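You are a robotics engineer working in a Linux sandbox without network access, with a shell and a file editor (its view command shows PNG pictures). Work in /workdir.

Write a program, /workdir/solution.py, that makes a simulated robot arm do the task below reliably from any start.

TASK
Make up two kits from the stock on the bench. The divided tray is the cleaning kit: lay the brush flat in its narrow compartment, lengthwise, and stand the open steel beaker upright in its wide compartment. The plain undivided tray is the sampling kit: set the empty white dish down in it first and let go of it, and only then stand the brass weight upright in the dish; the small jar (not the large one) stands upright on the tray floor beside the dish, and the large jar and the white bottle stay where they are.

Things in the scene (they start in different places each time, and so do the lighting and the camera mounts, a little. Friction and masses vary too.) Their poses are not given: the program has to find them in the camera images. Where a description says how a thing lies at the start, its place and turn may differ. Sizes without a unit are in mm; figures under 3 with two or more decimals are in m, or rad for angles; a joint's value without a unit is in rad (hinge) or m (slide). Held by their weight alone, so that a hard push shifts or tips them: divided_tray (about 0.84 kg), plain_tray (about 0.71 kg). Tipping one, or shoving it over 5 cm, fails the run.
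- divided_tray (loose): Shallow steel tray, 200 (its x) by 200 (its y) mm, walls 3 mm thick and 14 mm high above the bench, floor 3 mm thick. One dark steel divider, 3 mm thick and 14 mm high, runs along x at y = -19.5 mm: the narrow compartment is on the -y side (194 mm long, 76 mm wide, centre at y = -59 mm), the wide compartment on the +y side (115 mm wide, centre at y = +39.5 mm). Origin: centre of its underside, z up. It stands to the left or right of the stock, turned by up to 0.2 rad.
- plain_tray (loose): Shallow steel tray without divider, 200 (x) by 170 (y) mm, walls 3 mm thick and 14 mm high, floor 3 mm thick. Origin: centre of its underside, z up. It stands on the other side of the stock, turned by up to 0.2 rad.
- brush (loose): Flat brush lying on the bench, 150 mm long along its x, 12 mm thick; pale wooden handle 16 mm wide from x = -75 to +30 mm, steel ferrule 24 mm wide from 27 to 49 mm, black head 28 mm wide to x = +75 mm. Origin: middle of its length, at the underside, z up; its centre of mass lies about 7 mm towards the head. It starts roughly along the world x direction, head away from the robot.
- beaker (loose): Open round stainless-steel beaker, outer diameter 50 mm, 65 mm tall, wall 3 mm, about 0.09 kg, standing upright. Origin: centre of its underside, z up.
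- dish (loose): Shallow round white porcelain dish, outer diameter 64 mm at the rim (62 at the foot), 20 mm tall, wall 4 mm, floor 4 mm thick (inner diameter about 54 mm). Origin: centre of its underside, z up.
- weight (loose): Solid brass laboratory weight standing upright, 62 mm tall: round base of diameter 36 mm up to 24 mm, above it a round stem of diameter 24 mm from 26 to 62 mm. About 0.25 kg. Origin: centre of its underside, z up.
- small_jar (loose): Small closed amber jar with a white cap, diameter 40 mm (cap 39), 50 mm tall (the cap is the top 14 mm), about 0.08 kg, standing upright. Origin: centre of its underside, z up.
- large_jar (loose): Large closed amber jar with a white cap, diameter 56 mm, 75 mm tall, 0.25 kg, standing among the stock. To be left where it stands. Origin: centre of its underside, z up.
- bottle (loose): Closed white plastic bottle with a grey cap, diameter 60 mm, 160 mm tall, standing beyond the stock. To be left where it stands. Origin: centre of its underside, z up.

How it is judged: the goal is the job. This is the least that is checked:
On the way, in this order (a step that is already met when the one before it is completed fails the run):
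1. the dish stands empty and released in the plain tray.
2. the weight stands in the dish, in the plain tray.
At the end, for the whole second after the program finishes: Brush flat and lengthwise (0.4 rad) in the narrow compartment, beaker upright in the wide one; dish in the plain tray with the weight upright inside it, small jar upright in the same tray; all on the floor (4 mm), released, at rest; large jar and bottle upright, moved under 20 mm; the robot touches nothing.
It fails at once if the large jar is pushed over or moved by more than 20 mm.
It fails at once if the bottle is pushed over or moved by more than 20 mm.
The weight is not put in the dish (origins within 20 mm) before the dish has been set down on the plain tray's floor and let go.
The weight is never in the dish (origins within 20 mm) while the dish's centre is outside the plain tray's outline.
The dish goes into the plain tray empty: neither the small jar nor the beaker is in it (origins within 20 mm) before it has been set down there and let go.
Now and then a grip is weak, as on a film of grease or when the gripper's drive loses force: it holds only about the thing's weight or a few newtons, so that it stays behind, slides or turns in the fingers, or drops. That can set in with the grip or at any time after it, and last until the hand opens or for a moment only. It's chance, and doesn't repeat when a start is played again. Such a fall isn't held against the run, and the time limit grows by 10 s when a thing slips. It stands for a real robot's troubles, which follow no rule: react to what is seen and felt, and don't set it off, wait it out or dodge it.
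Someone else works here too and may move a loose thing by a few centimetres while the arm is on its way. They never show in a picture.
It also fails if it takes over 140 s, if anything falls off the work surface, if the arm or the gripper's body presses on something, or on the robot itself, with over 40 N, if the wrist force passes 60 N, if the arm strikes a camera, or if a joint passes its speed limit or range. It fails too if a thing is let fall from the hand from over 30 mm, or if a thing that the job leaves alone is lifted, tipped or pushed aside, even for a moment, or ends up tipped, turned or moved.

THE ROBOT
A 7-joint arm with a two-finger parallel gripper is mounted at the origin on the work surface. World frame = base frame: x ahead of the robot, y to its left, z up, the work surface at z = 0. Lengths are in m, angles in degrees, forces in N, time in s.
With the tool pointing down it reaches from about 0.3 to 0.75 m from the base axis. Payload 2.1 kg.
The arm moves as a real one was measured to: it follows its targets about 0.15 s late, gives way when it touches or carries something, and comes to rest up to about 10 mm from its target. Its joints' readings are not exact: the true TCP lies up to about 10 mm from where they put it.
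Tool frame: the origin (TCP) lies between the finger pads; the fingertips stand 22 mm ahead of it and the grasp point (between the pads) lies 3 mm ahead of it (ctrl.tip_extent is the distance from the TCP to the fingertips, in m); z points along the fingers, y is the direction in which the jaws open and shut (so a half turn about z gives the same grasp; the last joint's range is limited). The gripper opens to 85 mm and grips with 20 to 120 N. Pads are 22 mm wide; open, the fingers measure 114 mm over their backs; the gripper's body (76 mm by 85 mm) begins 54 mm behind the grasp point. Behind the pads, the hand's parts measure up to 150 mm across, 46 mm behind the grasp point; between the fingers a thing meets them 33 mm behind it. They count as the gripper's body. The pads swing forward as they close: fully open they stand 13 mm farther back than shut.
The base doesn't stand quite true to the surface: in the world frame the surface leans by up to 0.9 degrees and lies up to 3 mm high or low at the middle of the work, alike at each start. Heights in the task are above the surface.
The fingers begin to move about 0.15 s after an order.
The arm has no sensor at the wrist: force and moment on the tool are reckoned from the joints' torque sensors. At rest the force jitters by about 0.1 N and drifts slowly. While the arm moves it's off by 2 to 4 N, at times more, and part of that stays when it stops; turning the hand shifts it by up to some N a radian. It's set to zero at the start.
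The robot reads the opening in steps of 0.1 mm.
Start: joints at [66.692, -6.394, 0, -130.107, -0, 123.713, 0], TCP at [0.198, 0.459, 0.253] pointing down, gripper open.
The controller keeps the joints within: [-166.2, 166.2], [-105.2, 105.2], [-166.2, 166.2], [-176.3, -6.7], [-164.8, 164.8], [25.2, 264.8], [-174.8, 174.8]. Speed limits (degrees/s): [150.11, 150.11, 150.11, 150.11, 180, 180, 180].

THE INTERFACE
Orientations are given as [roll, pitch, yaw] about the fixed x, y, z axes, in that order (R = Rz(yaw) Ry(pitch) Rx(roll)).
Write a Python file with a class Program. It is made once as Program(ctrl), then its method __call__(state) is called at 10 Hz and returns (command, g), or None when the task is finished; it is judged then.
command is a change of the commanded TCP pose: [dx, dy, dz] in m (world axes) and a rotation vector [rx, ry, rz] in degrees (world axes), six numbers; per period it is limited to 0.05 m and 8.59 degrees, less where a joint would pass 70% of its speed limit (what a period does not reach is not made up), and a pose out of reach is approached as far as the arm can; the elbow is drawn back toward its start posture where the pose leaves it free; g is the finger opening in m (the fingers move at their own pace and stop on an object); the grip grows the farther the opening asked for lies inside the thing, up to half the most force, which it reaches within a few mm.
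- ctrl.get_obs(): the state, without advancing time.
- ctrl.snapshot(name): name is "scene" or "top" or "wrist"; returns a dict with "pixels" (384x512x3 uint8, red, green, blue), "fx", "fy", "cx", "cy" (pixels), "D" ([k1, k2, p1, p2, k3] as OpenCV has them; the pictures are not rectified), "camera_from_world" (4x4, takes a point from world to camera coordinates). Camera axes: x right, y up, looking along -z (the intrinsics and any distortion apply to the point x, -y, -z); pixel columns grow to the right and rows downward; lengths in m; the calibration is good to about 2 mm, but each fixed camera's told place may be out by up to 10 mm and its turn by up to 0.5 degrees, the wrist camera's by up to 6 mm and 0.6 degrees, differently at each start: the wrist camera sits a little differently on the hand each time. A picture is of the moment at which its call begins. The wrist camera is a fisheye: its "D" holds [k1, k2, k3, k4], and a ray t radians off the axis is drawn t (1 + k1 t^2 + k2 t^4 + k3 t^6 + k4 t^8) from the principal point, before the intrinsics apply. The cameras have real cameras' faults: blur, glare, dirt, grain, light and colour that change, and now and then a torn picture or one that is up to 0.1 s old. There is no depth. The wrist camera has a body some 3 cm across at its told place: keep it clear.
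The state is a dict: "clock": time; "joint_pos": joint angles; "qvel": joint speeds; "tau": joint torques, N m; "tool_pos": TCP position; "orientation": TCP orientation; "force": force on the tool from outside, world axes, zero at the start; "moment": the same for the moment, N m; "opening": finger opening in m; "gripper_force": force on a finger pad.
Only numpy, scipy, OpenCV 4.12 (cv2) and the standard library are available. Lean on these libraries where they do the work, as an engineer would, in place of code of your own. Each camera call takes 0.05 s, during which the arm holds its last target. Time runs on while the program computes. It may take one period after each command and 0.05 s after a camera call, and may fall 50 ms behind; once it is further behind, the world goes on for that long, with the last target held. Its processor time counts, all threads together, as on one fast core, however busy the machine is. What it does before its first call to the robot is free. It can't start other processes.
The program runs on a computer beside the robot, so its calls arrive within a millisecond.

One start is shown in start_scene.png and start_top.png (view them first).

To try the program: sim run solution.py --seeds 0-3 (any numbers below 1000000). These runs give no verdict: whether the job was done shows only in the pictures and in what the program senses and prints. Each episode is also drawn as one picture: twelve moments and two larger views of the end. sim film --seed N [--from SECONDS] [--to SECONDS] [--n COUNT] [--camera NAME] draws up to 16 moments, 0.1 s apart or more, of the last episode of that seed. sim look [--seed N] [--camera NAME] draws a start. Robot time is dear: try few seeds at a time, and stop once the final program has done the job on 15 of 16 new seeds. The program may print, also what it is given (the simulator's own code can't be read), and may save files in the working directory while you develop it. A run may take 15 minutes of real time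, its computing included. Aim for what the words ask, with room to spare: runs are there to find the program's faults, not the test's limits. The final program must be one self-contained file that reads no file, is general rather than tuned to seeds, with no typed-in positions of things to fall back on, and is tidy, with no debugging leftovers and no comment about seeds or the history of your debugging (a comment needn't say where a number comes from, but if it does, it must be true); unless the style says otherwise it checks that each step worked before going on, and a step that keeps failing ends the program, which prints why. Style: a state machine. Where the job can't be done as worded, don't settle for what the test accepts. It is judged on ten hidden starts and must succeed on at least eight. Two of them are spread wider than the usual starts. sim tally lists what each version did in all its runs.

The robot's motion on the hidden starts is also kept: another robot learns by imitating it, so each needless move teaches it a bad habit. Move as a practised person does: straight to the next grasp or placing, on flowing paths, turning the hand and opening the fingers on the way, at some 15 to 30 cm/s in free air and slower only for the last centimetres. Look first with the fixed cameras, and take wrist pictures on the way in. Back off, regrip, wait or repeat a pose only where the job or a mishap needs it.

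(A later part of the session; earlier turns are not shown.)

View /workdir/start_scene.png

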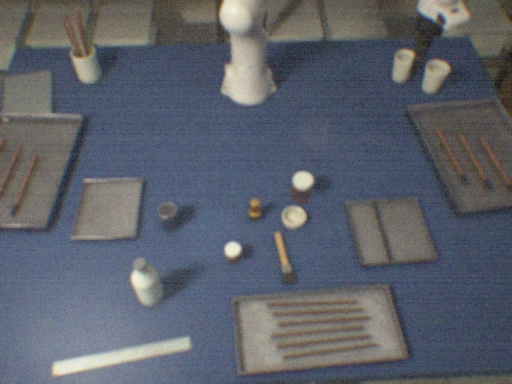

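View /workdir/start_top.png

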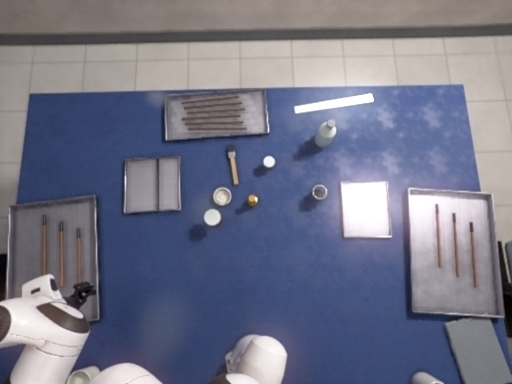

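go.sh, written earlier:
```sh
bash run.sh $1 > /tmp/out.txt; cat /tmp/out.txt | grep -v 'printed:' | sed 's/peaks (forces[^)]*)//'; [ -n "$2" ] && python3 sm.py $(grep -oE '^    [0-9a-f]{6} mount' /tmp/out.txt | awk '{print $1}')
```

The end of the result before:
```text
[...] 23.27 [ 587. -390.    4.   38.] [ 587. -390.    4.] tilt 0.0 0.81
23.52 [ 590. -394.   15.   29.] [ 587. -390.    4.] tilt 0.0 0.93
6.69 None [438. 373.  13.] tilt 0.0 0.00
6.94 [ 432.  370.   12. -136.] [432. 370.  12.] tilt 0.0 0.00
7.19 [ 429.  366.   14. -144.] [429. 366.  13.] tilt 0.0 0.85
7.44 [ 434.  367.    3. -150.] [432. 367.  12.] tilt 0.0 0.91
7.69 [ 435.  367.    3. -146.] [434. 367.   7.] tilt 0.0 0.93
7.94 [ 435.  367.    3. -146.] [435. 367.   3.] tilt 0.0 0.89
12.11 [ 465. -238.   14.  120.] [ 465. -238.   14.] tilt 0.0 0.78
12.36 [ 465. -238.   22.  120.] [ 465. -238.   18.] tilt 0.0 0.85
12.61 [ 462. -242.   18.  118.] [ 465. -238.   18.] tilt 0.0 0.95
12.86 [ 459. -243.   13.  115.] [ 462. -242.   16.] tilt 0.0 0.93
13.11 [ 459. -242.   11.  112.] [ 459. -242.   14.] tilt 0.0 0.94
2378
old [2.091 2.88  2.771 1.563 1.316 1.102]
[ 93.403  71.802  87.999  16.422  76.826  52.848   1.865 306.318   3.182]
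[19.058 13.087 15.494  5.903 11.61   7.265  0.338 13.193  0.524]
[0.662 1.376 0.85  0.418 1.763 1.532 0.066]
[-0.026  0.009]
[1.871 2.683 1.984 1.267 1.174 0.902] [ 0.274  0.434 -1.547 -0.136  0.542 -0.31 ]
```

```bash
cd /workdir && cat go.sh dev_tail.py && sed -n 1,520p solution.py
```

```bash
cd /workdir && sed -n 520,960p solution.py
```

```bash
cd /workdir && sed -n 960,1500p solution.py
```

```text
bash run.sh $1 > /tmp/out.txt; cat /tmp/out.txt | grep -v 'printed:' | sed 's/peaks (forces[^)]*)//'; [ -n "$2" ] && python3 sm.py $(grep -oE '^    [0-9a-f]{6} mount' /tmp/out.txt | awk '{print $1}')

import pickle, hashlib, time, traceback
_P=Program
class _C:
    def __init__(s,c,p): s.c=c; s.p=p; s.tip_extent=c.tip_extent
    def get_obs(s): return s.c.get_obs()
    def snapshot(s,n):
        st=s.c.get_obs(); r=s.c.snapshot(n); p=s.p
        if p.h is None: p.h=hashlib.md5(r['camera_from_world'].tobytes()).hexdigest()[:6]
        p.shots.append(dict(cam=n,st=st,shot=r,state=p.state.__name__,name=p.name,hold=p.hold,me=p.mount_error,ev=[],things={k:(t.pos.copy(),t.yaw) for k,t in (p.bench or {}).items()})); return r
_cur=[None]
def _wrap(f,tag):
    def g(self,name,*a,**k):
        r=f(self,name,*a,**k)
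        if self.fisheye and _cur[0]: _cur[0].shots[-1]['ev'].append((tag,name,tuple(r)))
        return r
    return g
View.match=_wrap(View.match,'m');View.fit=_wrap(View.fit,'f');View.match_edges=_wrap(View.match_edges,'e')
_s=Thing.sight
def _sight(self,m,now):
    _cur[0].shots[-1]['ev'].append(('s',self.name,tuple(m))); _s(self,m,now)
Thing.sight=_sight
class Program(_P):
    def __init__(s,c):
        s.h=None;s.shots=[];s.log=[];s.trail=[];_cur[0]=s
        super().__init__(_C(c,s))
    def go(s,st):
        s.trail.append('%.1f %s'%(s.arm.now,(st.__name__ if st else 'END')+(':'+s.name if st and st.__name__=='reach' else '')))
        super().go(st)
    def __call__(s,st):
        t=time.process_time()
        try: r=super().__call__(st)
        except Exception: print(traceback.format_exc()); r=None
        a=s.arm
        s.log.append(dict(st=st,state=s.state.__name__ if s.state else '',name=s.name,ref=a.ref,err=a.error,trim=a.trim,sent=a.sent_pos,sentR=a.sent_R,g=s.fingers,cpu=time.process_time()-t,t1=s.ctrl.get_obs()['clock'],done=(s.path.done,s.path.gate,s.path.length) if s.path else None))
        if r is None or st['clock']>138 or st['clock']>getattr(s,'dump_at',20):
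            pass
        if r is None or st['clock']>125:
            print(s.h,'mount',None if s.mount_error is None else (s.mount_error*1e3).round(1),' | '.join(x for x in s.trail if not any(w in x for w in ('choose','release','set_down','withdraw','carry'))))
            print('final',{n:(s.bench[JOBS[n].home].local(s.bench[n].pos)*1e3).round().astype(int).tolist() for n in JOBS} if s.bench else None)
            for x in s.shots: x['shot']=dict(x['shot'],pixels=cv2.imencode('.jpg',x['shot']['pixels'][...,::-1],[cv2.IMWRITE_JPEG_QUALITY,96,cv2.IMWRITE_JPEG_SAMPLING_FACTOR,cv2.IMWRITE_JPEG_SAMPLING_FACTOR_444])[1])
            pickle.dump((s.log,s.shots),open(f'runs/{s.h}.pkl','wb'))
            return None
        return r
"""Make up a cleaning kit and a sampling kit from the stock on the bench.

The fixed cameras find everything first. A state machine then moves one thing after the
other (choose, reach, grip, carry, set_down, release, withdraw) while the wrist camera keeps
the map up to date. Whatever is lost on the way is searched for and picked again.

Units are m, rad and s, except in the shape tables, which are in mm. A hand pose is
[x, y, z, yaw, tilt].
"""
import itertools
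import math
from collections import Counter, deque, namedtuple

import cv2
import numpy as np
from scipy.spatial.transform import Rotation

cv2.setNumThreads(1)

DT = 0.1
UP = np.array([0.0, 0.0, 1.0])
TRAYS = ("divided_tray", "plain_tray")
FLOOR = {"divided_tray": 0.003, "plain_tray": 0.003, "dish": 0.004}
FULL_OPEN = 0.085
ROOM = 0.012  # a comfortable gap beside the hand
HALF_TURNS, ANY_TURN = np.pi * np.arange(-3, 4), np.pi * np.arange(-18, 19) / 18
WEAK_GRIP = 25.0  # N on a pad; a sound grip gives about 60
MAX_TRIES = 6

# For each thing to be moved: where it goes, the TCP's height on it, and its grips, the best
# first, each as (place along its x, width between the pads).
Job = namedtuple("Job", "home height grips")
JOBS = {
    "brush": Job("divided_tray", 0.025, [(0.007, 0.016), (-0.012, 0.016), (0.038, 0.024), (-0.03, 0.016), (-0.05, 0.016)]),
    "beaker": Job("divided_tray", 0.046, [(0, 0.050)]),
    "dish": Job("plain_tray", 0.021, [(0, 0.064)]),
    "weight": Job("dish", 0.053, [(0, 0.024)]),
    "small_jar": Job("plain_tray", 0.034, [(0, 0.040)]),
}
Grasp = namedtuple("Grasp", "turn tilt along width")
# Things that can topple: the height of the axis when lying, and where along it to grip.
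TOPPLES = {"beaker": (0.025, 0.040), "weight": (0.018, 0.044), "small_jar": (0.020, 0.028)}
LYING = math.pi / 2
# Places for each thing in the frame of its home.
SPOTS = {
    "brush": [(0, -0.059)],
    "beaker": [(0, 0.040), (0.035, 0.040), (-0.035, 0.040)],
    "dish": [(0.040, 0), (-0.040, 0)],
    "weight": [(0, 0)],
    "small_jar": [(0.050, 0), (-0.050, 0)],
}


# ---------------------------------------------------------------- geometry

def rot(yaw, tilt=0.0):
    c, s, ct, st = math.cos(yaw), math.sin(yaw), math.cos(tilt), math.sin(tilt)
    return np.array([[c * ct, -s, c * st], [s * ct, c, s * st], [-st, 0, ct]])


def hand_rot(pose):
    return rot(pose[3], pose[4]) * (1, -1, -1)


def wrap(angle):
    return (angle + np.pi) % (2 * np.pi) - np.pi


def norm(v):
    return np.linalg.norm(v, axis=-1)


def circle(r, z, n=24):
    a = np.arange(n) * 2 * np.pi / n
    return np.column_stack([r * np.cos(a), r * np.sin(a), np.full(n, z)]) / 1000


def cone(r0, z0, r1, z1):
    return np.vstack([circle(r0, z0), circle(r1, z1)])


def block(x0, x1, y0, y1, z0, z1):
    return np.array(list(itertools.product((x0, x1), (y0, y1), (z0, z1)))) / 1000


def lines(corners, spacing, side=0):
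    """Edge rows (point, tangent, brighter side) along a polyline given in mm."""
    points, tangents = [], []
    for a, b in itertools.pairwise(np.array(corners, float)):
        n = max(2, round(norm(b - a) / spacing))
        points.append(a + np.outer((np.arange(n) + 0.5) / n, b - a))
        tangents.append(np.tile((b - a) / norm(b - a), (n, 1)))
    return np.insert(np.hstack([np.vstack(points) / 1000, np.vstack(tangents)]), 6, side, axis=1)


def rectangle(x0, x1, y0, y1, z, spacing, side=0):
    return lines([(x0, y0, z), (x1, y0, z), (x1, y1, z), (x0, y1, z), (x0, y0, z)], spacing, side)


# ---------------------------------------------------------------- shapes

# Convex parts in painting order, each with its shade (light, warm, gold) against the bench.
PARTS = {
    "divided_tray": [(block(-100, 100, -100, 100, 0, 14), (1, 1, 0)),
                     (block(-97, 97, -22, -17, 3, 14), (-1, 1, 0))],
    "plain_tray": [(block(-100, 100, -85, 85, 0, 14), (1, 1, 0))],
    "brush": [(block(-75, 30, -8, 8, 0, 12), (1, 1.5, 1)),
              (block(49, 75, -14, 14, 0, 12), (-0.5, 0.8, 0)),
              (block(27, 49, -12, 12, 0, 12), (1, 1, 0))],
    "beaker": [(cone(25, 0, 25, 65), (-0.2, 0.3, 0)), (circle(25, 65), (1, 1, 0)),
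               (circle(21.5, 65), (-0.2, 1, 0))],
    "dish": [(cone(31, 0, 32, 20), (0.7, 1, 0)), (circle(32, 20), (1, 1, 0)),
             (circle(28, 20), (0.85, 1, 0))],
    "weight": [(cone(18, 0, 18, 24), (0.3, 1, 1)), (cone(12, 24, 12, 62), (0.3, 1, 1)),
               (circle(12, 62), (1, 1, 1))],
    "small_jar": [(cone(20, 0, 20, 36), (-0.3, 1.3, 0)), (cone(19.5, 36, 19.5, 50), (0.6, 1, 0)),
                  (circle(19.5, 50), (1, 1, 0))],
    "large_jar": [(cone(28, 0, 28, 60), (-0.3, 1, 0)), (cone(27.5, 60, 27.5, 75), (0.6, 1, 0)),
                  (circle(27.5, 75), (1, 1, 0))],
    "bottle": [(cone(30, 0, 30, 115), (0.9, 1, 0)), (cone(30, 115, 14, 138), (1, 1, 0)),
               (cone(15, 138, 15, 160), (0.5, 1, 0))],
}
POINTS = {name: np.vstack([p for p, _ in parts]) for name, parts in PARTS.items()}
HEIGHT = {name: p[:, 2].max() for name, p in POINTS.items()}

# How much each picture channel (light, warm, gold) tells a thing from the bench.
TRUST = {
    "divided_tray": (0.25, 0.75, 0), "plain_tray": (0.25, 0.75, 0), "brush": (0.4, 0.45, 0.15),
    "beaker": (0.5, 0.5, 0), "dish": (0.5, 0.5, 0), "weight": (0.1, 0.3, 0.6),
    "small_jar": (0.6, 0.4, 0), "large_jar": (0.6, 0.4, 0), "bottle": (0.4, 0.6, 0),
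}
GRAIN = (0.05, 0.04, 0.03)
BENCH_SHADE, TRAY_SHADE = (0, 0, 0), (0.7, 1, 0)

# Sharp edges of the round things: rims (r, z, 1 if brighter inside or -1 if outside) seen all
# round, hoops (r, z) seen on the camera's side, and flanks (r, z0, z1).
ROUND_EDGES = {
    "beaker": ([(24.8, 65, 1), (21.8, 65, -1)], [], []),
    "dish": ([(31.7, 20, 1), (27.7, 20, -1)], [(30.7, 0)], []),
    "weight": ([(11.9, 62, 1)], [(18, 0), (18, 24)], [(12, 32, 60), (18, 2, 22)]),
    "small_jar": ([(19.3, 50, 1)], [(20, 0), (20, 36)], [(20, 2, 34)]),
    "large_jar": ([(27.2, 75, 1)], [(28, 0), (28, 60)], [(28, 2, 58)]),
    "bottle": ([], [(30, 0)], [(30, 5, 105)]),
}
FLAT_EDGES = {
    "plain_tray": rectangle(-100, 100, -85, 85, 14, 8, 1),
    "divided_tray": rectangle(-100, 100, -100, 100, 14, 8, 1),
    "brush": np.vstack([lines([(26, 8, 10), (-74, 8, 10)], 6, 1), lines([(-74, -8, 10), (26, -8, 10)], 6, 1),
                        lines([(-75, 7, 11), (-75, -7, 11)], 1.5, 1), rectangle(27, 49, -12, 12, 12, 4),
                        lines([(50, 14, 11), (75, 14, 11), (75, -14, 11), (50, -14, 11)], 4)]),
}
# Points by which to judge how much of a thing is in view.
OUTLINE = POINTS | {name: edges[:, :3] for name, edges in FLAT_EDGES.items()}


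def tray_walls(half_y):
    return [(0, s * (half_y - 1.5), 100, 1.5, 0, 14) for s in (1, -1)] + \
           [(s * 98.5, 0, 1.5, half_y, 0, 14) for s in (1, -1)]


# What the hand must keep off: upright prisms (x, y, half length, half width, rounding, top).
SOLIDS = {name: np.array(solids) / 1000 for name, solids in {
    "divided_tray": tray_walls(100) + [(0, -19.5, 100, 1.5, 0, 14)],
    "plain_tray": tray_walls(85),
    "brush": [(-24, 0, 51, 8, 0, 12), (51, 0, 24, 14, 0, 12)],
    "beaker": [(0, 0, 0, 0, 25, 65)],
    "dish": [(0, 0, 0, 0, 32, 20)],
    "weight": [(0, 0, 0, 0, 18, 26), (0, 0, 0, 0, 12, 62)],
    "small_jar": [(0, 0, 0, 0, 20, 50)],
    "large_jar": [(0, 0, 0, 0, 28, 75)],
    "bottle": [(0, 0, 0, 0, 30, 135), (0, 0, 0, 0, 18, 160)],
}.items()}


def edges_of(name, eye):
    """Points and tangents of the edges that show from `eye`, all in the thing's own frame."""
    if name in FLAT_EDGES:
        return FLAT_EDGES[name]
    rims, hoops, flanks = ROUND_EDGES[name]
    bearing, distance = math.atan2(eye[1], eye[0]), 1000 * norm(eye[:2])

    def arc(a, r, z, side=0):
        return np.column_stack([r * np.cos(a) / 1000, r * np.sin(a) / 1000, np.full(len(a), z / 1000),
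                                -np.sin(a), np.cos(a), 0 * a, 0 * a + side])

    edges = []
    for r, z, side in rims:
        faint = 0.9 if side > 0 and hoops and distance > 1.5 * r else 0.08  # against the thing's own wall
        edges.append(arc(bearing + np.linspace(faint, 2 * np.pi - faint, 36), r, z, side))
    for r, z in hoops:
        if distance > 1.5 * r:
            edges.append(arc(bearing + math.acos(r / distance) * np.linspace(-1, 1, 18), r, z))
    for (r, z0, z1), side in itertools.product(flanks, (1, -1)):
        if distance > 1.5 * r:
            a = bearing + side * math.acos(r / distance)
            x, y = r * math.cos(a), r * math.sin(a)
            edges.append(lines([(x, y, z0), (x, y, z1)], 6))
    return np.vstack(edges) if edges else np.empty((0, 7))


def fingertip(opening):
    """How far the fingertips stand ahead of the TCP: the pads swing on links 57 mm long."""
    return 0.022 - 0.94 * (0.057 - math.sqrt(0.057 ** 2 - (opening / 2 - 0.005) ** 2))


def approach_opening(width):
    return min(width + 0.024, FULL_OPEN)


def release_opening(width):
    return min(width + 0.018, FULL_OPEN)


def hand_points(opening, camera):
    """Points on the outside of the hand and its camera, in the tool frame."""
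    y, z = 500 * opening, 1000 * fingertip(opening)
    share = opening / FULL_OPEN
    knuckle, elbow = np.array([y + 32, z - 51]), np.array([62 + 7 * math.sqrt(share), -65 - 24 * share])
    finger = [(11, y, z), (11, y + 8, z), (8, y + 14.5, z - 6), (11, y + 14.5, z - 25), (19, y + 12, z - 45),
              (14, y + 27, z - 43), (19, 40, -48)] + [(14, *p) for p in np.linspace(knuckle, elbow, 4)]
    points = [(x * sx, y * sy, z) for x, y, z in finger for sx in (-1, 0, 1) for sy in (-1, 1)]
    body = circle(1, 0, 20) * (40, 45, 0)
    return np.vstack([np.array(points) / 1000, body - 0.051 * UP, circle(50, -150, 16),
                      circle(24, 0, 10) + camera + 0.02 * UP, [camera * (0.65, 0.65, 1) + 0.02 * UP]])


def hand_shadow(opening):
    """Convex parts that cover the hand in the wrist picture, in the tool frame."""
    y, z = 500 * opening, 1000 * fingertip(opening)
    finger = [block(-12, 12, y - 1, y + 15, z - 42, z - 4), block(-13, 13, y, y + 42, z - 80, z - 42),
              np.vstack([block(-16, 16, y - 2, y + 16, z - 55, z - 42), block(-20, 20, 3, 25, -85, -78)])]
    return finger + [p * (1, -1, 1) for p in finger] + [block(-15, 15, -45, 45, -100, -60)]


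# Edges of the fully open hand in the tool frame, traced from wrist pictures, each with its
# brighter side (1) if that is always the same.
HAND_OUTLINE = np.vstack([lines(corners, 2.5, side) for side, corners in [
    (0, [(-12.0, 42.1, 0.4), (6.5, 42.2, 0.5), (9.4, 42.7, -15.5)]),
    (0, [(-11.7, 49.1, -31.0), (-11.6, 49.3, 1.6), (-11.8, 42.9, 1.9)]),
    (0, [(-11.6, 44.0, 0.6), (-11.4, 44.2, -30.8), (-11.4, 49.0, -31.8)]),
    (1, [(-6.8, 56.3, -25.0), (-6.6, 56.2, -4.5), (-6.3, 54.5, -0.2), (-6.7, 51.9, 0.2)]),
    (1, [(-13.9, 55.4, -42.0), (-13.6, 54.6, -37.9), (-13.7, 53.3, -35.5)]),
    (1, [(-12.4, 69.2, -39.6), (-12.7, 65.0, -39.7), (-12.9, 62.4, -42.9)]),
    (1, [(-6.8, 65.5, -36.8), (-6.9, 58.8, -33.9)]),
    (1, [(-17.6, 31.8, -51.7), (-17.4, 20.2, -64.8)]),
    (0, [(10.6, -41.9, -30.3), (10.0, -41.5, 5.5), (-6.3, -43.3, 9.2)]),
    (0, [(-10.6, -40.9, 2.8), (-11.3, -47.7, 2.4), (-11.2, -48.5, -30.0)]),
    (0, [(-11.0, -43.0, 2.2), (-10.7, -43.7, -29.8)]),
    (1, [(-6.1, -54.3, 0.7), (-6.2, -55.7, -4.8), (-6.0, -56.1, -22.8)]),
    (1, [(-12.8, -51.2, -34.5), (-12.6, -53.8, -36.9), (-12.9, -53.6, -41.7)]),
    (1, [(-5.9, -61.9, -33.7), (-5.7, -67.4, -35.7)]),
    (1, [(-11.9, -62.1, -41.4), (-11.8, -66.7, -39.3), (-11.6, -70.3, -39.9), (-11.8, -72.6, -44.4), (-11.8, -72.0, -50.4)]),
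    (1, [(-17.2, -16.2, -68.0), (-17.1, -21.8, -61.4)]),
]])


# ---------------------------------------------------------------- vision

Match = namedtuple("Match", "score pos yaw tilt bleached", defaults=(0.0, 0.0))
PROFILE = np.arange(-24, 24.1, 0.5)


class View:
    """One picture, or the median of three, with its camera."""

    def __init__(self, shots, mount_error=np.zeros(3)):
        shot = shots[0]
        self.K = np.array([[shot["fx"], 0, shot["cx"]], [0, shot["fy"], shot["cy"]], [0, 0, 1.0]])
        self.D = np.asarray(shot["D"], float)
        self.fisheye = len(self.D) == 4
        self.T = (np.diag([1.0, -1, -1, 1]) @ shot["camera_from_world"])[:3]
        self.T[:, 3] -= self.T[:, :3] @ mount_error
        self.eye = -self.T[:, :3].T @ self.T[:, 3]
        frames = [s["pixels"].astype(np.float32) for s in shots]
        rgb = frames[0]
        if len(frames) == 3:
            level = np.mean([f.mean() for f in frames])
            a, b, c = [f * (level / f.mean()) for f in frames]
            rgb = np.maximum(np.minimum(a, b), np.minimum(np.maximum(a, b), c))
        r, g, b = cv2.split(cv2.GaussianBlur(rgb, (0, 0), 0.7))
        scale = 2 / (r + b + 30)
        light, warm = cv2.log((r + g + b) / 3 + 30), (r - b) * scale
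        gold = np.maximum((np.minimum(r, g) - b) * scale - 0.08, 0)
        self.channels = cv2.merge([light, warm, gold])
        self.white = np.sort(light[::8, ::8], None)[-10]
        self.clear = np.ones(light.shape, np.float32)

    def project(self, points):
        p = points.reshape(-1, 3) @ self.T[:, :3].T + self.T[:, 3]
        p[:, 2] = np.maximum(p[:, 2], 0.005)
        if self.fisheye:
            pixels = cv2.fisheye.distortPoints((p[:, :2] / p[:, 2:])[None], self.K, self.D)
        else:
            pixels = cv2.projectPoints(p, np.zeros(3), np.zeros(3), self.K, self.D)[0]
        return pixels.reshape(points.shape[:-1] + (2,))

    def hide(self, parts):
        for points in parts:
            cv2.fillConvexPoly(self.clear, cv2.convexHull(self.project(points).round().astype(np.int32)), 0)

    def shows(self, points):
        pixels = self.project(points).astype(np.float32)[None]
        return cv2.remap(self.clear, pixels, None, cv2.INTER_NEAREST)[0] > 0

    def rectify(self, corner, size, step, z):
        """The channels, and where they are valid, laid on a grid in the plane at height z."""
        plane = np.array([[step, 0, corner[0]], [0, step, corner[1]], [0, 0, z], [0, 0, 1]])
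        make = cv2.fisheye.initUndistortRectifyMap if self.fisheye else cv2.initUndistortRectifyMap
        u, v = make(self.K, self.D, np.eye(3), np.linalg.inv(self.T @ plane), tuple(map(int, size)), cv2.CV_32FC1)
        return cv2.remap(self.channels, u, v, cv2.INTER_LINEAR), cv2.remap(self.clear, u, v, cv2.INTER_LINEAR) > 0.99

    def flatten(self, points, z):
        """Where points seem to lie in the plane at height z."""
        rays = points - self.eye
        return self.eye[:2] + rays[:, :2] * (z - self.eye[2]) / rays[:, 2:]

    def match(self, name, pos, yaws, reach, step=0.003, tilt=0.0, backdrop=BENCH_SHADE):
        """The place within `reach` of `pos` where a drawing of the thing correlates best."""
        trust, z = TRUST[name], pos[2] + (0.01 if tilt else 0.8 * HEIGHT[name])

        def correlate(a, b):
            return cv2.matchTemplate(a, b, cv2.TM_CCORR)

        drawings = []
        for yaw in yaws:
            R = rot(yaw, tilt)
            order = 1 if (self.eye - pos) @ R[:, 2] > HEIGHT[name] else -1
            drawings.append([(self.flatten(p @ R.T + pos, z), shade) for p, shade in PARTS[name][::order]])
        extent = np.vstack([outline for drawing in drawings for outline, _ in drawing])
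        corner = extent.min(0) - 4 * step
        size = np.ceil((extent.max(0) - corner) / step).astype(int) + 5
        margin = np.round(np.broadcast_to(reach, 2) / step).astype(int)
        image, valid = self.rectify(corner - margin * step, size + 2 * margin, step, z)
        best = Match(-1.0, pos, yaws[0])
        if not valid.any():
            return best
        whole, valid = valid.all(), valid.astype(np.float32)
        layers = cv2.split((image - image[valid > 0].mean(0)) * valid[..., None])
        for yaw, drawing in zip(yaws, drawings):
            template, mask = self.draw([((p - corner) / step, shade) for p, shade in drawing], size, backdrop)

            def mean(t):
                return (t * mask).sum() if whole else correlate(valid, t * mask) / seen

            seen = 1.0 if whole else np.maximum(correlate(valid, mask), 0.05)
            score = 0
            for i in np.flatnonzero(trust):
                t, layer = template[i], layers[i]
                t_mean, level = mean(t), correlate(layer, mask) / seen
                covariance = correlate(layer, t * mask) / seen - t_mean * level
                variance = correlate(layer * layer, mask) / seen - level ** 2 + GRAIN[i] ** 2
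                score += trust[i] * covariance / np.sqrt(abs((mean(t * t) - t_mean ** 2 + 0.003) * variance))
            _, top, _, at = cv2.minMaxLoc(score * np.minimum(1, seen / 0.6))
            if top > best.score:
                best = Match(top, pos + np.append((at - margin) * step, 0), yaw, tilt)
        return best

    @staticmethod
    def draw(parts, size, backdrop):
        """A thing's channels as they should look, and the weight of each pixel."""
        canvas = np.zeros((2 * size[1], 2 * size[0], 4), np.float32)
        for outline, shade in parts:
            hull = cv2.convexHull((outline * 32 + 8).astype(np.int32))
            cv2.fillConvexPoly(canvas, hull, (*np.subtract(shade, backdrop).tolist(), 1), shift=4)
        canvas = cv2.GaussianBlur(cv2.resize(canvas, tuple(size), interpolation=cv2.INTER_AREA), (0, 0), 0.8)
        *shades, body = cv2.split(canvas)
        mask = cv2.dilate((body > 0.5).astype(np.float32), cv2.getStructuringElement(cv2.MORPH_ELLIPSE, (7, 7)))
        return shades, mask / mask.sum()

    def match_edges(self, name, pos, reach, step=0.0015):
        """Like match(), but on edges alone, for round things that look like the tray under them."""
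        z, margin = pos[2] + HEIGHT[name], round(reach / step)
        edges = edges_of(name, self.eye - pos)
        flat = self.flatten(edges[:, :3] + pos, z)
        along = self.flatten(edges[:, :3] + pos + 1e-4 * edges[:, 3:6], z) - flat
        normals = along[:, ::-1] * (-1, 1) / (norm(along)[:, None] + 1e-12)
        corner = flat.min(0)
        size = np.ceil((flat.max(0) - corner) / step) + 2 * margin + 2
        image, valid = self.rectify(corner - margin * step, size, step, z)
        gx, gy = (cv2.Sobel(image[..., 0], -1, *axis, scale=1 / 8) for axis in ((1, 0), (0, 1)))
        scale = cv2.erode(valid.astype(np.float32), None) / (cv2.magnitude(gx, gy) + 0.04)
        gx, gy, span, score = gx * scale, gy * scale, 2 * margin + 1, 0
        for (u, v), (nx, ny), side in zip(np.round((flat - corner) / step).astype(int), normals.tolist(), edges[:, 6]):
            across = gx[v:v + span, u:u + span] * nx + gy[v:v + span, u:u + span] * ny
            score += across ** 2 * (across * side >= 0)
        _, top, _, at = cv2.minMaxLoc(score / len(flat))
        return Match(top, pos + np.append((np.array(at) - margin) * step, 0), 0.0)

    def align(self, points, tangents, sides, moves, spans, weights):
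        """How much of each move, tried over its span, lays model edges on the picture's edges.

        Edges are sought in the light and warm channels, with these weights.
        Also returns the share of the edge points that then fit, and the share lost in glare.
        """
        h = 1e-4
        pixels = self.project(np.stack([points, points + h * tangents] + [points + h * m for m in moves]))
        along = pixels[1] - pixels[0]
        normals = along[:, ::-1] * (1, -1) / (norm(along)[:, None] + 1e-12)
        jacobian = ((pixels[2:] - pixels[0]) * normals).sum(-1).T / h
        samples = (pixels[0][:, None] + PROFILE[:, None] * normals[:, None]).astype(np.float32)
        values = cv2.remap(self.channels, samples, None, cv2.INTER_LINEAR, borderMode=cv2.BORDER_REPLICATE)
        slopes = np.gradient(values[..., :2], 0.5, axis=1) * np.float32(weights)
        strength = norm(slopes) * np.where(slopes.sum(-1) * sides[:, None] < 0, 0.15, 1)
        strength /= strength + 0.02 + 0.15 * strength.max(1, keepdims=True)

        rows, last = np.arange(len(points)), len(PROFILE) - 1
        trials = np.stack(np.meshgrid(*spans), -1).reshape(-1, len(spans))
        columns = np.clip((2 * trials @ jacobian.T + last / 2 + 0.5).astype(int), 0, last)
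        prior = np.diag([1 / span[-1] ** 2 for span in spans])
        scores = cv2.blur(strength, (3, 1))[rows, columns].mean(1) - 0.01 * (trials ** 2 @ prior).sum(1)
        shift = trials[scores.argmax()]
        for width in (2.0, 1.5, 1.0):
            offsets = PROFILE - (jacobian @ shift)[:, None]
            at = np.clip((strength * np.exp(-offsets ** 2 / (8 * width ** 2))).argmax(1), 1, last - 1)
            before, peak, after = (strength[rows, at + k] for k in (-1, 0, 1))
            miss = offsets[rows, at] + np.clip((after - before) / (4 * abs(2 * peak - before - after) + 1e-6), -2, 2)
            weighted = jacobian.T * peak ** 2 / (1 + (miss / width) ** 2) ** 2
            shift = shift + np.linalg.solve(weighted @ jacobian + prior, weighted @ miss - prior @ shift)
        fits = (abs(miss) < 1.3) & (peak > 0.3)
        bleached = np.where(abs(offsets) < 2.5, values[..., 0], np.inf).min(1) > self.white - 0.05
        return shift, fits.mean(), (bleached & ~fits).mean()

    def fit(self, name, pos, yaw, depth):
        """Refine a thing's pose on its edges, looking up to `depth` nearer and farther."""
        R = rot(yaw)
        edges = edges_of(name, (self.eye - pos) @ R)
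        arms, tangents = edges[:, :3] @ R.T, edges[:, 3:6] @ R.T
        seen = self.shows(arms + pos) if len(edges) else np.zeros(1, bool)
        if seen.mean() < (0.25 if name in TRAYS else 0.4):
            return Match(0.0, pos, yaw)
        if name == "brush" and seen.mean() < 0.8:
            depth = 1e-4  # the handle alone says little about its distance
        arms, tangents = arms[seen], tangents[seen]
        ray = pos + 0.8 * HEIGHT[name] * UP - self.eye
        moves = np.array([(1, 0, 0), (0, 1, 0), ray / ray[2]])
        if name in TRAYS:
            depth *= 2
        sideways = np.linspace(-1, 1, 7) * (0.005 if name in TRAYS else 0.003)
        spans = [sideways, sideways, np.linspace(-depth, depth, 7)]
        turn = [np.cross(UP, arms)] if name in FLAT_EDGES else []
        spans += [np.linspace(-0.04, 0.04, 5)] * len(turn)
        weights = (0.15, 2) if name in TRAYS else (1, 1)  # a tray's rim is one of many lines, but the only change of colour
        shift, quality, bleached = self.align(arms + pos, tangents, edges[seen, 6], [*moves, *turn], spans, weights)
        return Match(quality, pos + shift[:3] @ moves, yaw + shift[3:].sum(), 0.0, bleached)


def find_mount_error(view, tcp, R):
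    """Where the wrist camera really sits, from the open hand in its picture: (shift, quality)."""
    arms = HAND_OUTLINE[:, :3] @ R.T
    spans = [np.linspace(-0.008, 0.008, 17)] * 3 + [np.linspace(-0.01, 0.01, 3)]
    shift, quality, _ = view.align(arms + tcp, HAND_OUTLINE[:, 3:6] @ R.T, HAND_OUTLINE[:, 6],
                                   [*-R.T, np.cross(view.T[2, :3], arms)], spans, (1, 0))
    return shift[:3], quality


def find_trays(top, scene):
    """Both trays, and how far the scene camera's picture lies off the top camera's."""
    def find(name, y):
        rough = top.match(name, np.array([0.5, y, 0]), np.arange(-0.3, 0.31, 0.1), (0.2, 0.18), 0.008)
        fine = top.match(name, rough.pos, rough.yaw + np.arange(-0.06, 0.061, 0.03), 0.012, 0.004)
        return fine, scene.match(name, fine.pos, [fine.yaw], 0.032, 0.004)

    layouts = [[find(name, y) for name, y in zip(TRAYS, (side, -side))] for side in (0.32, -0.32)]
    layout = max(layouts, key=lambda pairs: sum(a.score + b.score for a, b in pairs))
    offset = np.average([b.pos - a.pos for a, b in layout], 0, [max(b.score, 0.1) ** 4 for _, b in layout])
    return {name: a for name, (a, _) in zip(TRAYS, layout)}, offset


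def warmth_map(top):
    """The area within reach from above, in which everything is warmer than the blue bench."""
    corner, step = np.array([0.2, -0.5]), 0.004
    return cv2.GaussianBlur(top.rectify(corner, (170, 250), step, 0.03)[0][..., 1], (0, 0), 1), corner, step


def find_clutter(top, found):
    """Large flat things that are no part of the job, as solids to keep off."""
    warm, corner, step = warmth_map(top)
    large = cv2.morphologyEx(warm, cv2.MORPH_OPEN, np.ones((15, 15)))
    large = (large > (np.median(large) + np.percentile(large, 92)) / 2).astype(np.uint8)
    solids = []
    for outline in cv2.findContours(large, cv2.RETR_EXTERNAL, cv2.CHAIN_APPROX_SIMPLE)[0]:
        box = centre, size, angle = cv2.minAreaRect(outline)
        if all(cv2.pointPolygonTest(cv2.boxPoints(box), (m.pos[:2] - corner) / step, True) < -5 for m in found.values()):
            solids.append((*corner + np.multiply(centre, step), *np.multiply(size, step / 2), 0, 0.035,
                           math.radians(angle)))
    return np.reshape(solids, (-1, 7))


def find_stock(top, scene, offset):
    """The brush and the six round things: the best reading of the blobs on the bench."""
    warm, corner, step = warmth_map(top)
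    blobs = cv2.GaussianBlur(cv2.morphologyEx(warm, cv2.MORPH_TOPHAT, np.ones((23, 23))), (0, 0), 3)
    spots = []
    for _ in range(14):
        at = cv2.minMaxLoc(blobs)[3]
        spots.append(np.append(corner + np.array(at) * step, 0))
        cv2.circle(blobs, at, 11, 0, -1)

    def shortlist(matches, name):
        """The four best separate matches, scored by both cameras."""
        kept = []
        for m in sorted(matches, key=lambda m: -m.score):
            if len(kept) < 4 and all(norm(m.pos - k.pos) > 0.02 for k in kept):
                second = scene.match(name, m.pos + offset, [m.yaw], 0.009)
                kept.append(m._replace(score=(m.score + second.score) / 2))
        return kept

    rough = max((top.match("brush", s, np.arange(-1.2, 1.21, 0.2), 0.05, 0.006) for s in spots[:9]),
                key=lambda m: m.score)
    found = {"brush": top.match("brush", rough.pos, rough.yaw + np.arange(-0.12, 0.121, 0.04), 0.012)}
    lists = [shortlist([top.match(name, s, [0], 0.045 if name == "bottle" else 0.021) for s in spots], name)
             for name in ROUND_EDGES]
    readings = np.array(list(itertools.product(range(4), repeat=len(lists))))
    scores = np.array([[m.score for m in options] for options in lists])[range(len(lists)), readings]
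    places = np.array([[m.pos for m in options] for options in lists])[range(len(lists)), readings]
    clashes = (norm(places[:, :, None] - places[:, None]) < 0.04).sum((1, 2))
    best = readings[(scores.sum(1) - clashes).argmax()]
    return found | {name: options[i] for name, options, i in zip(ROUND_EDGES, lists, best)}
```

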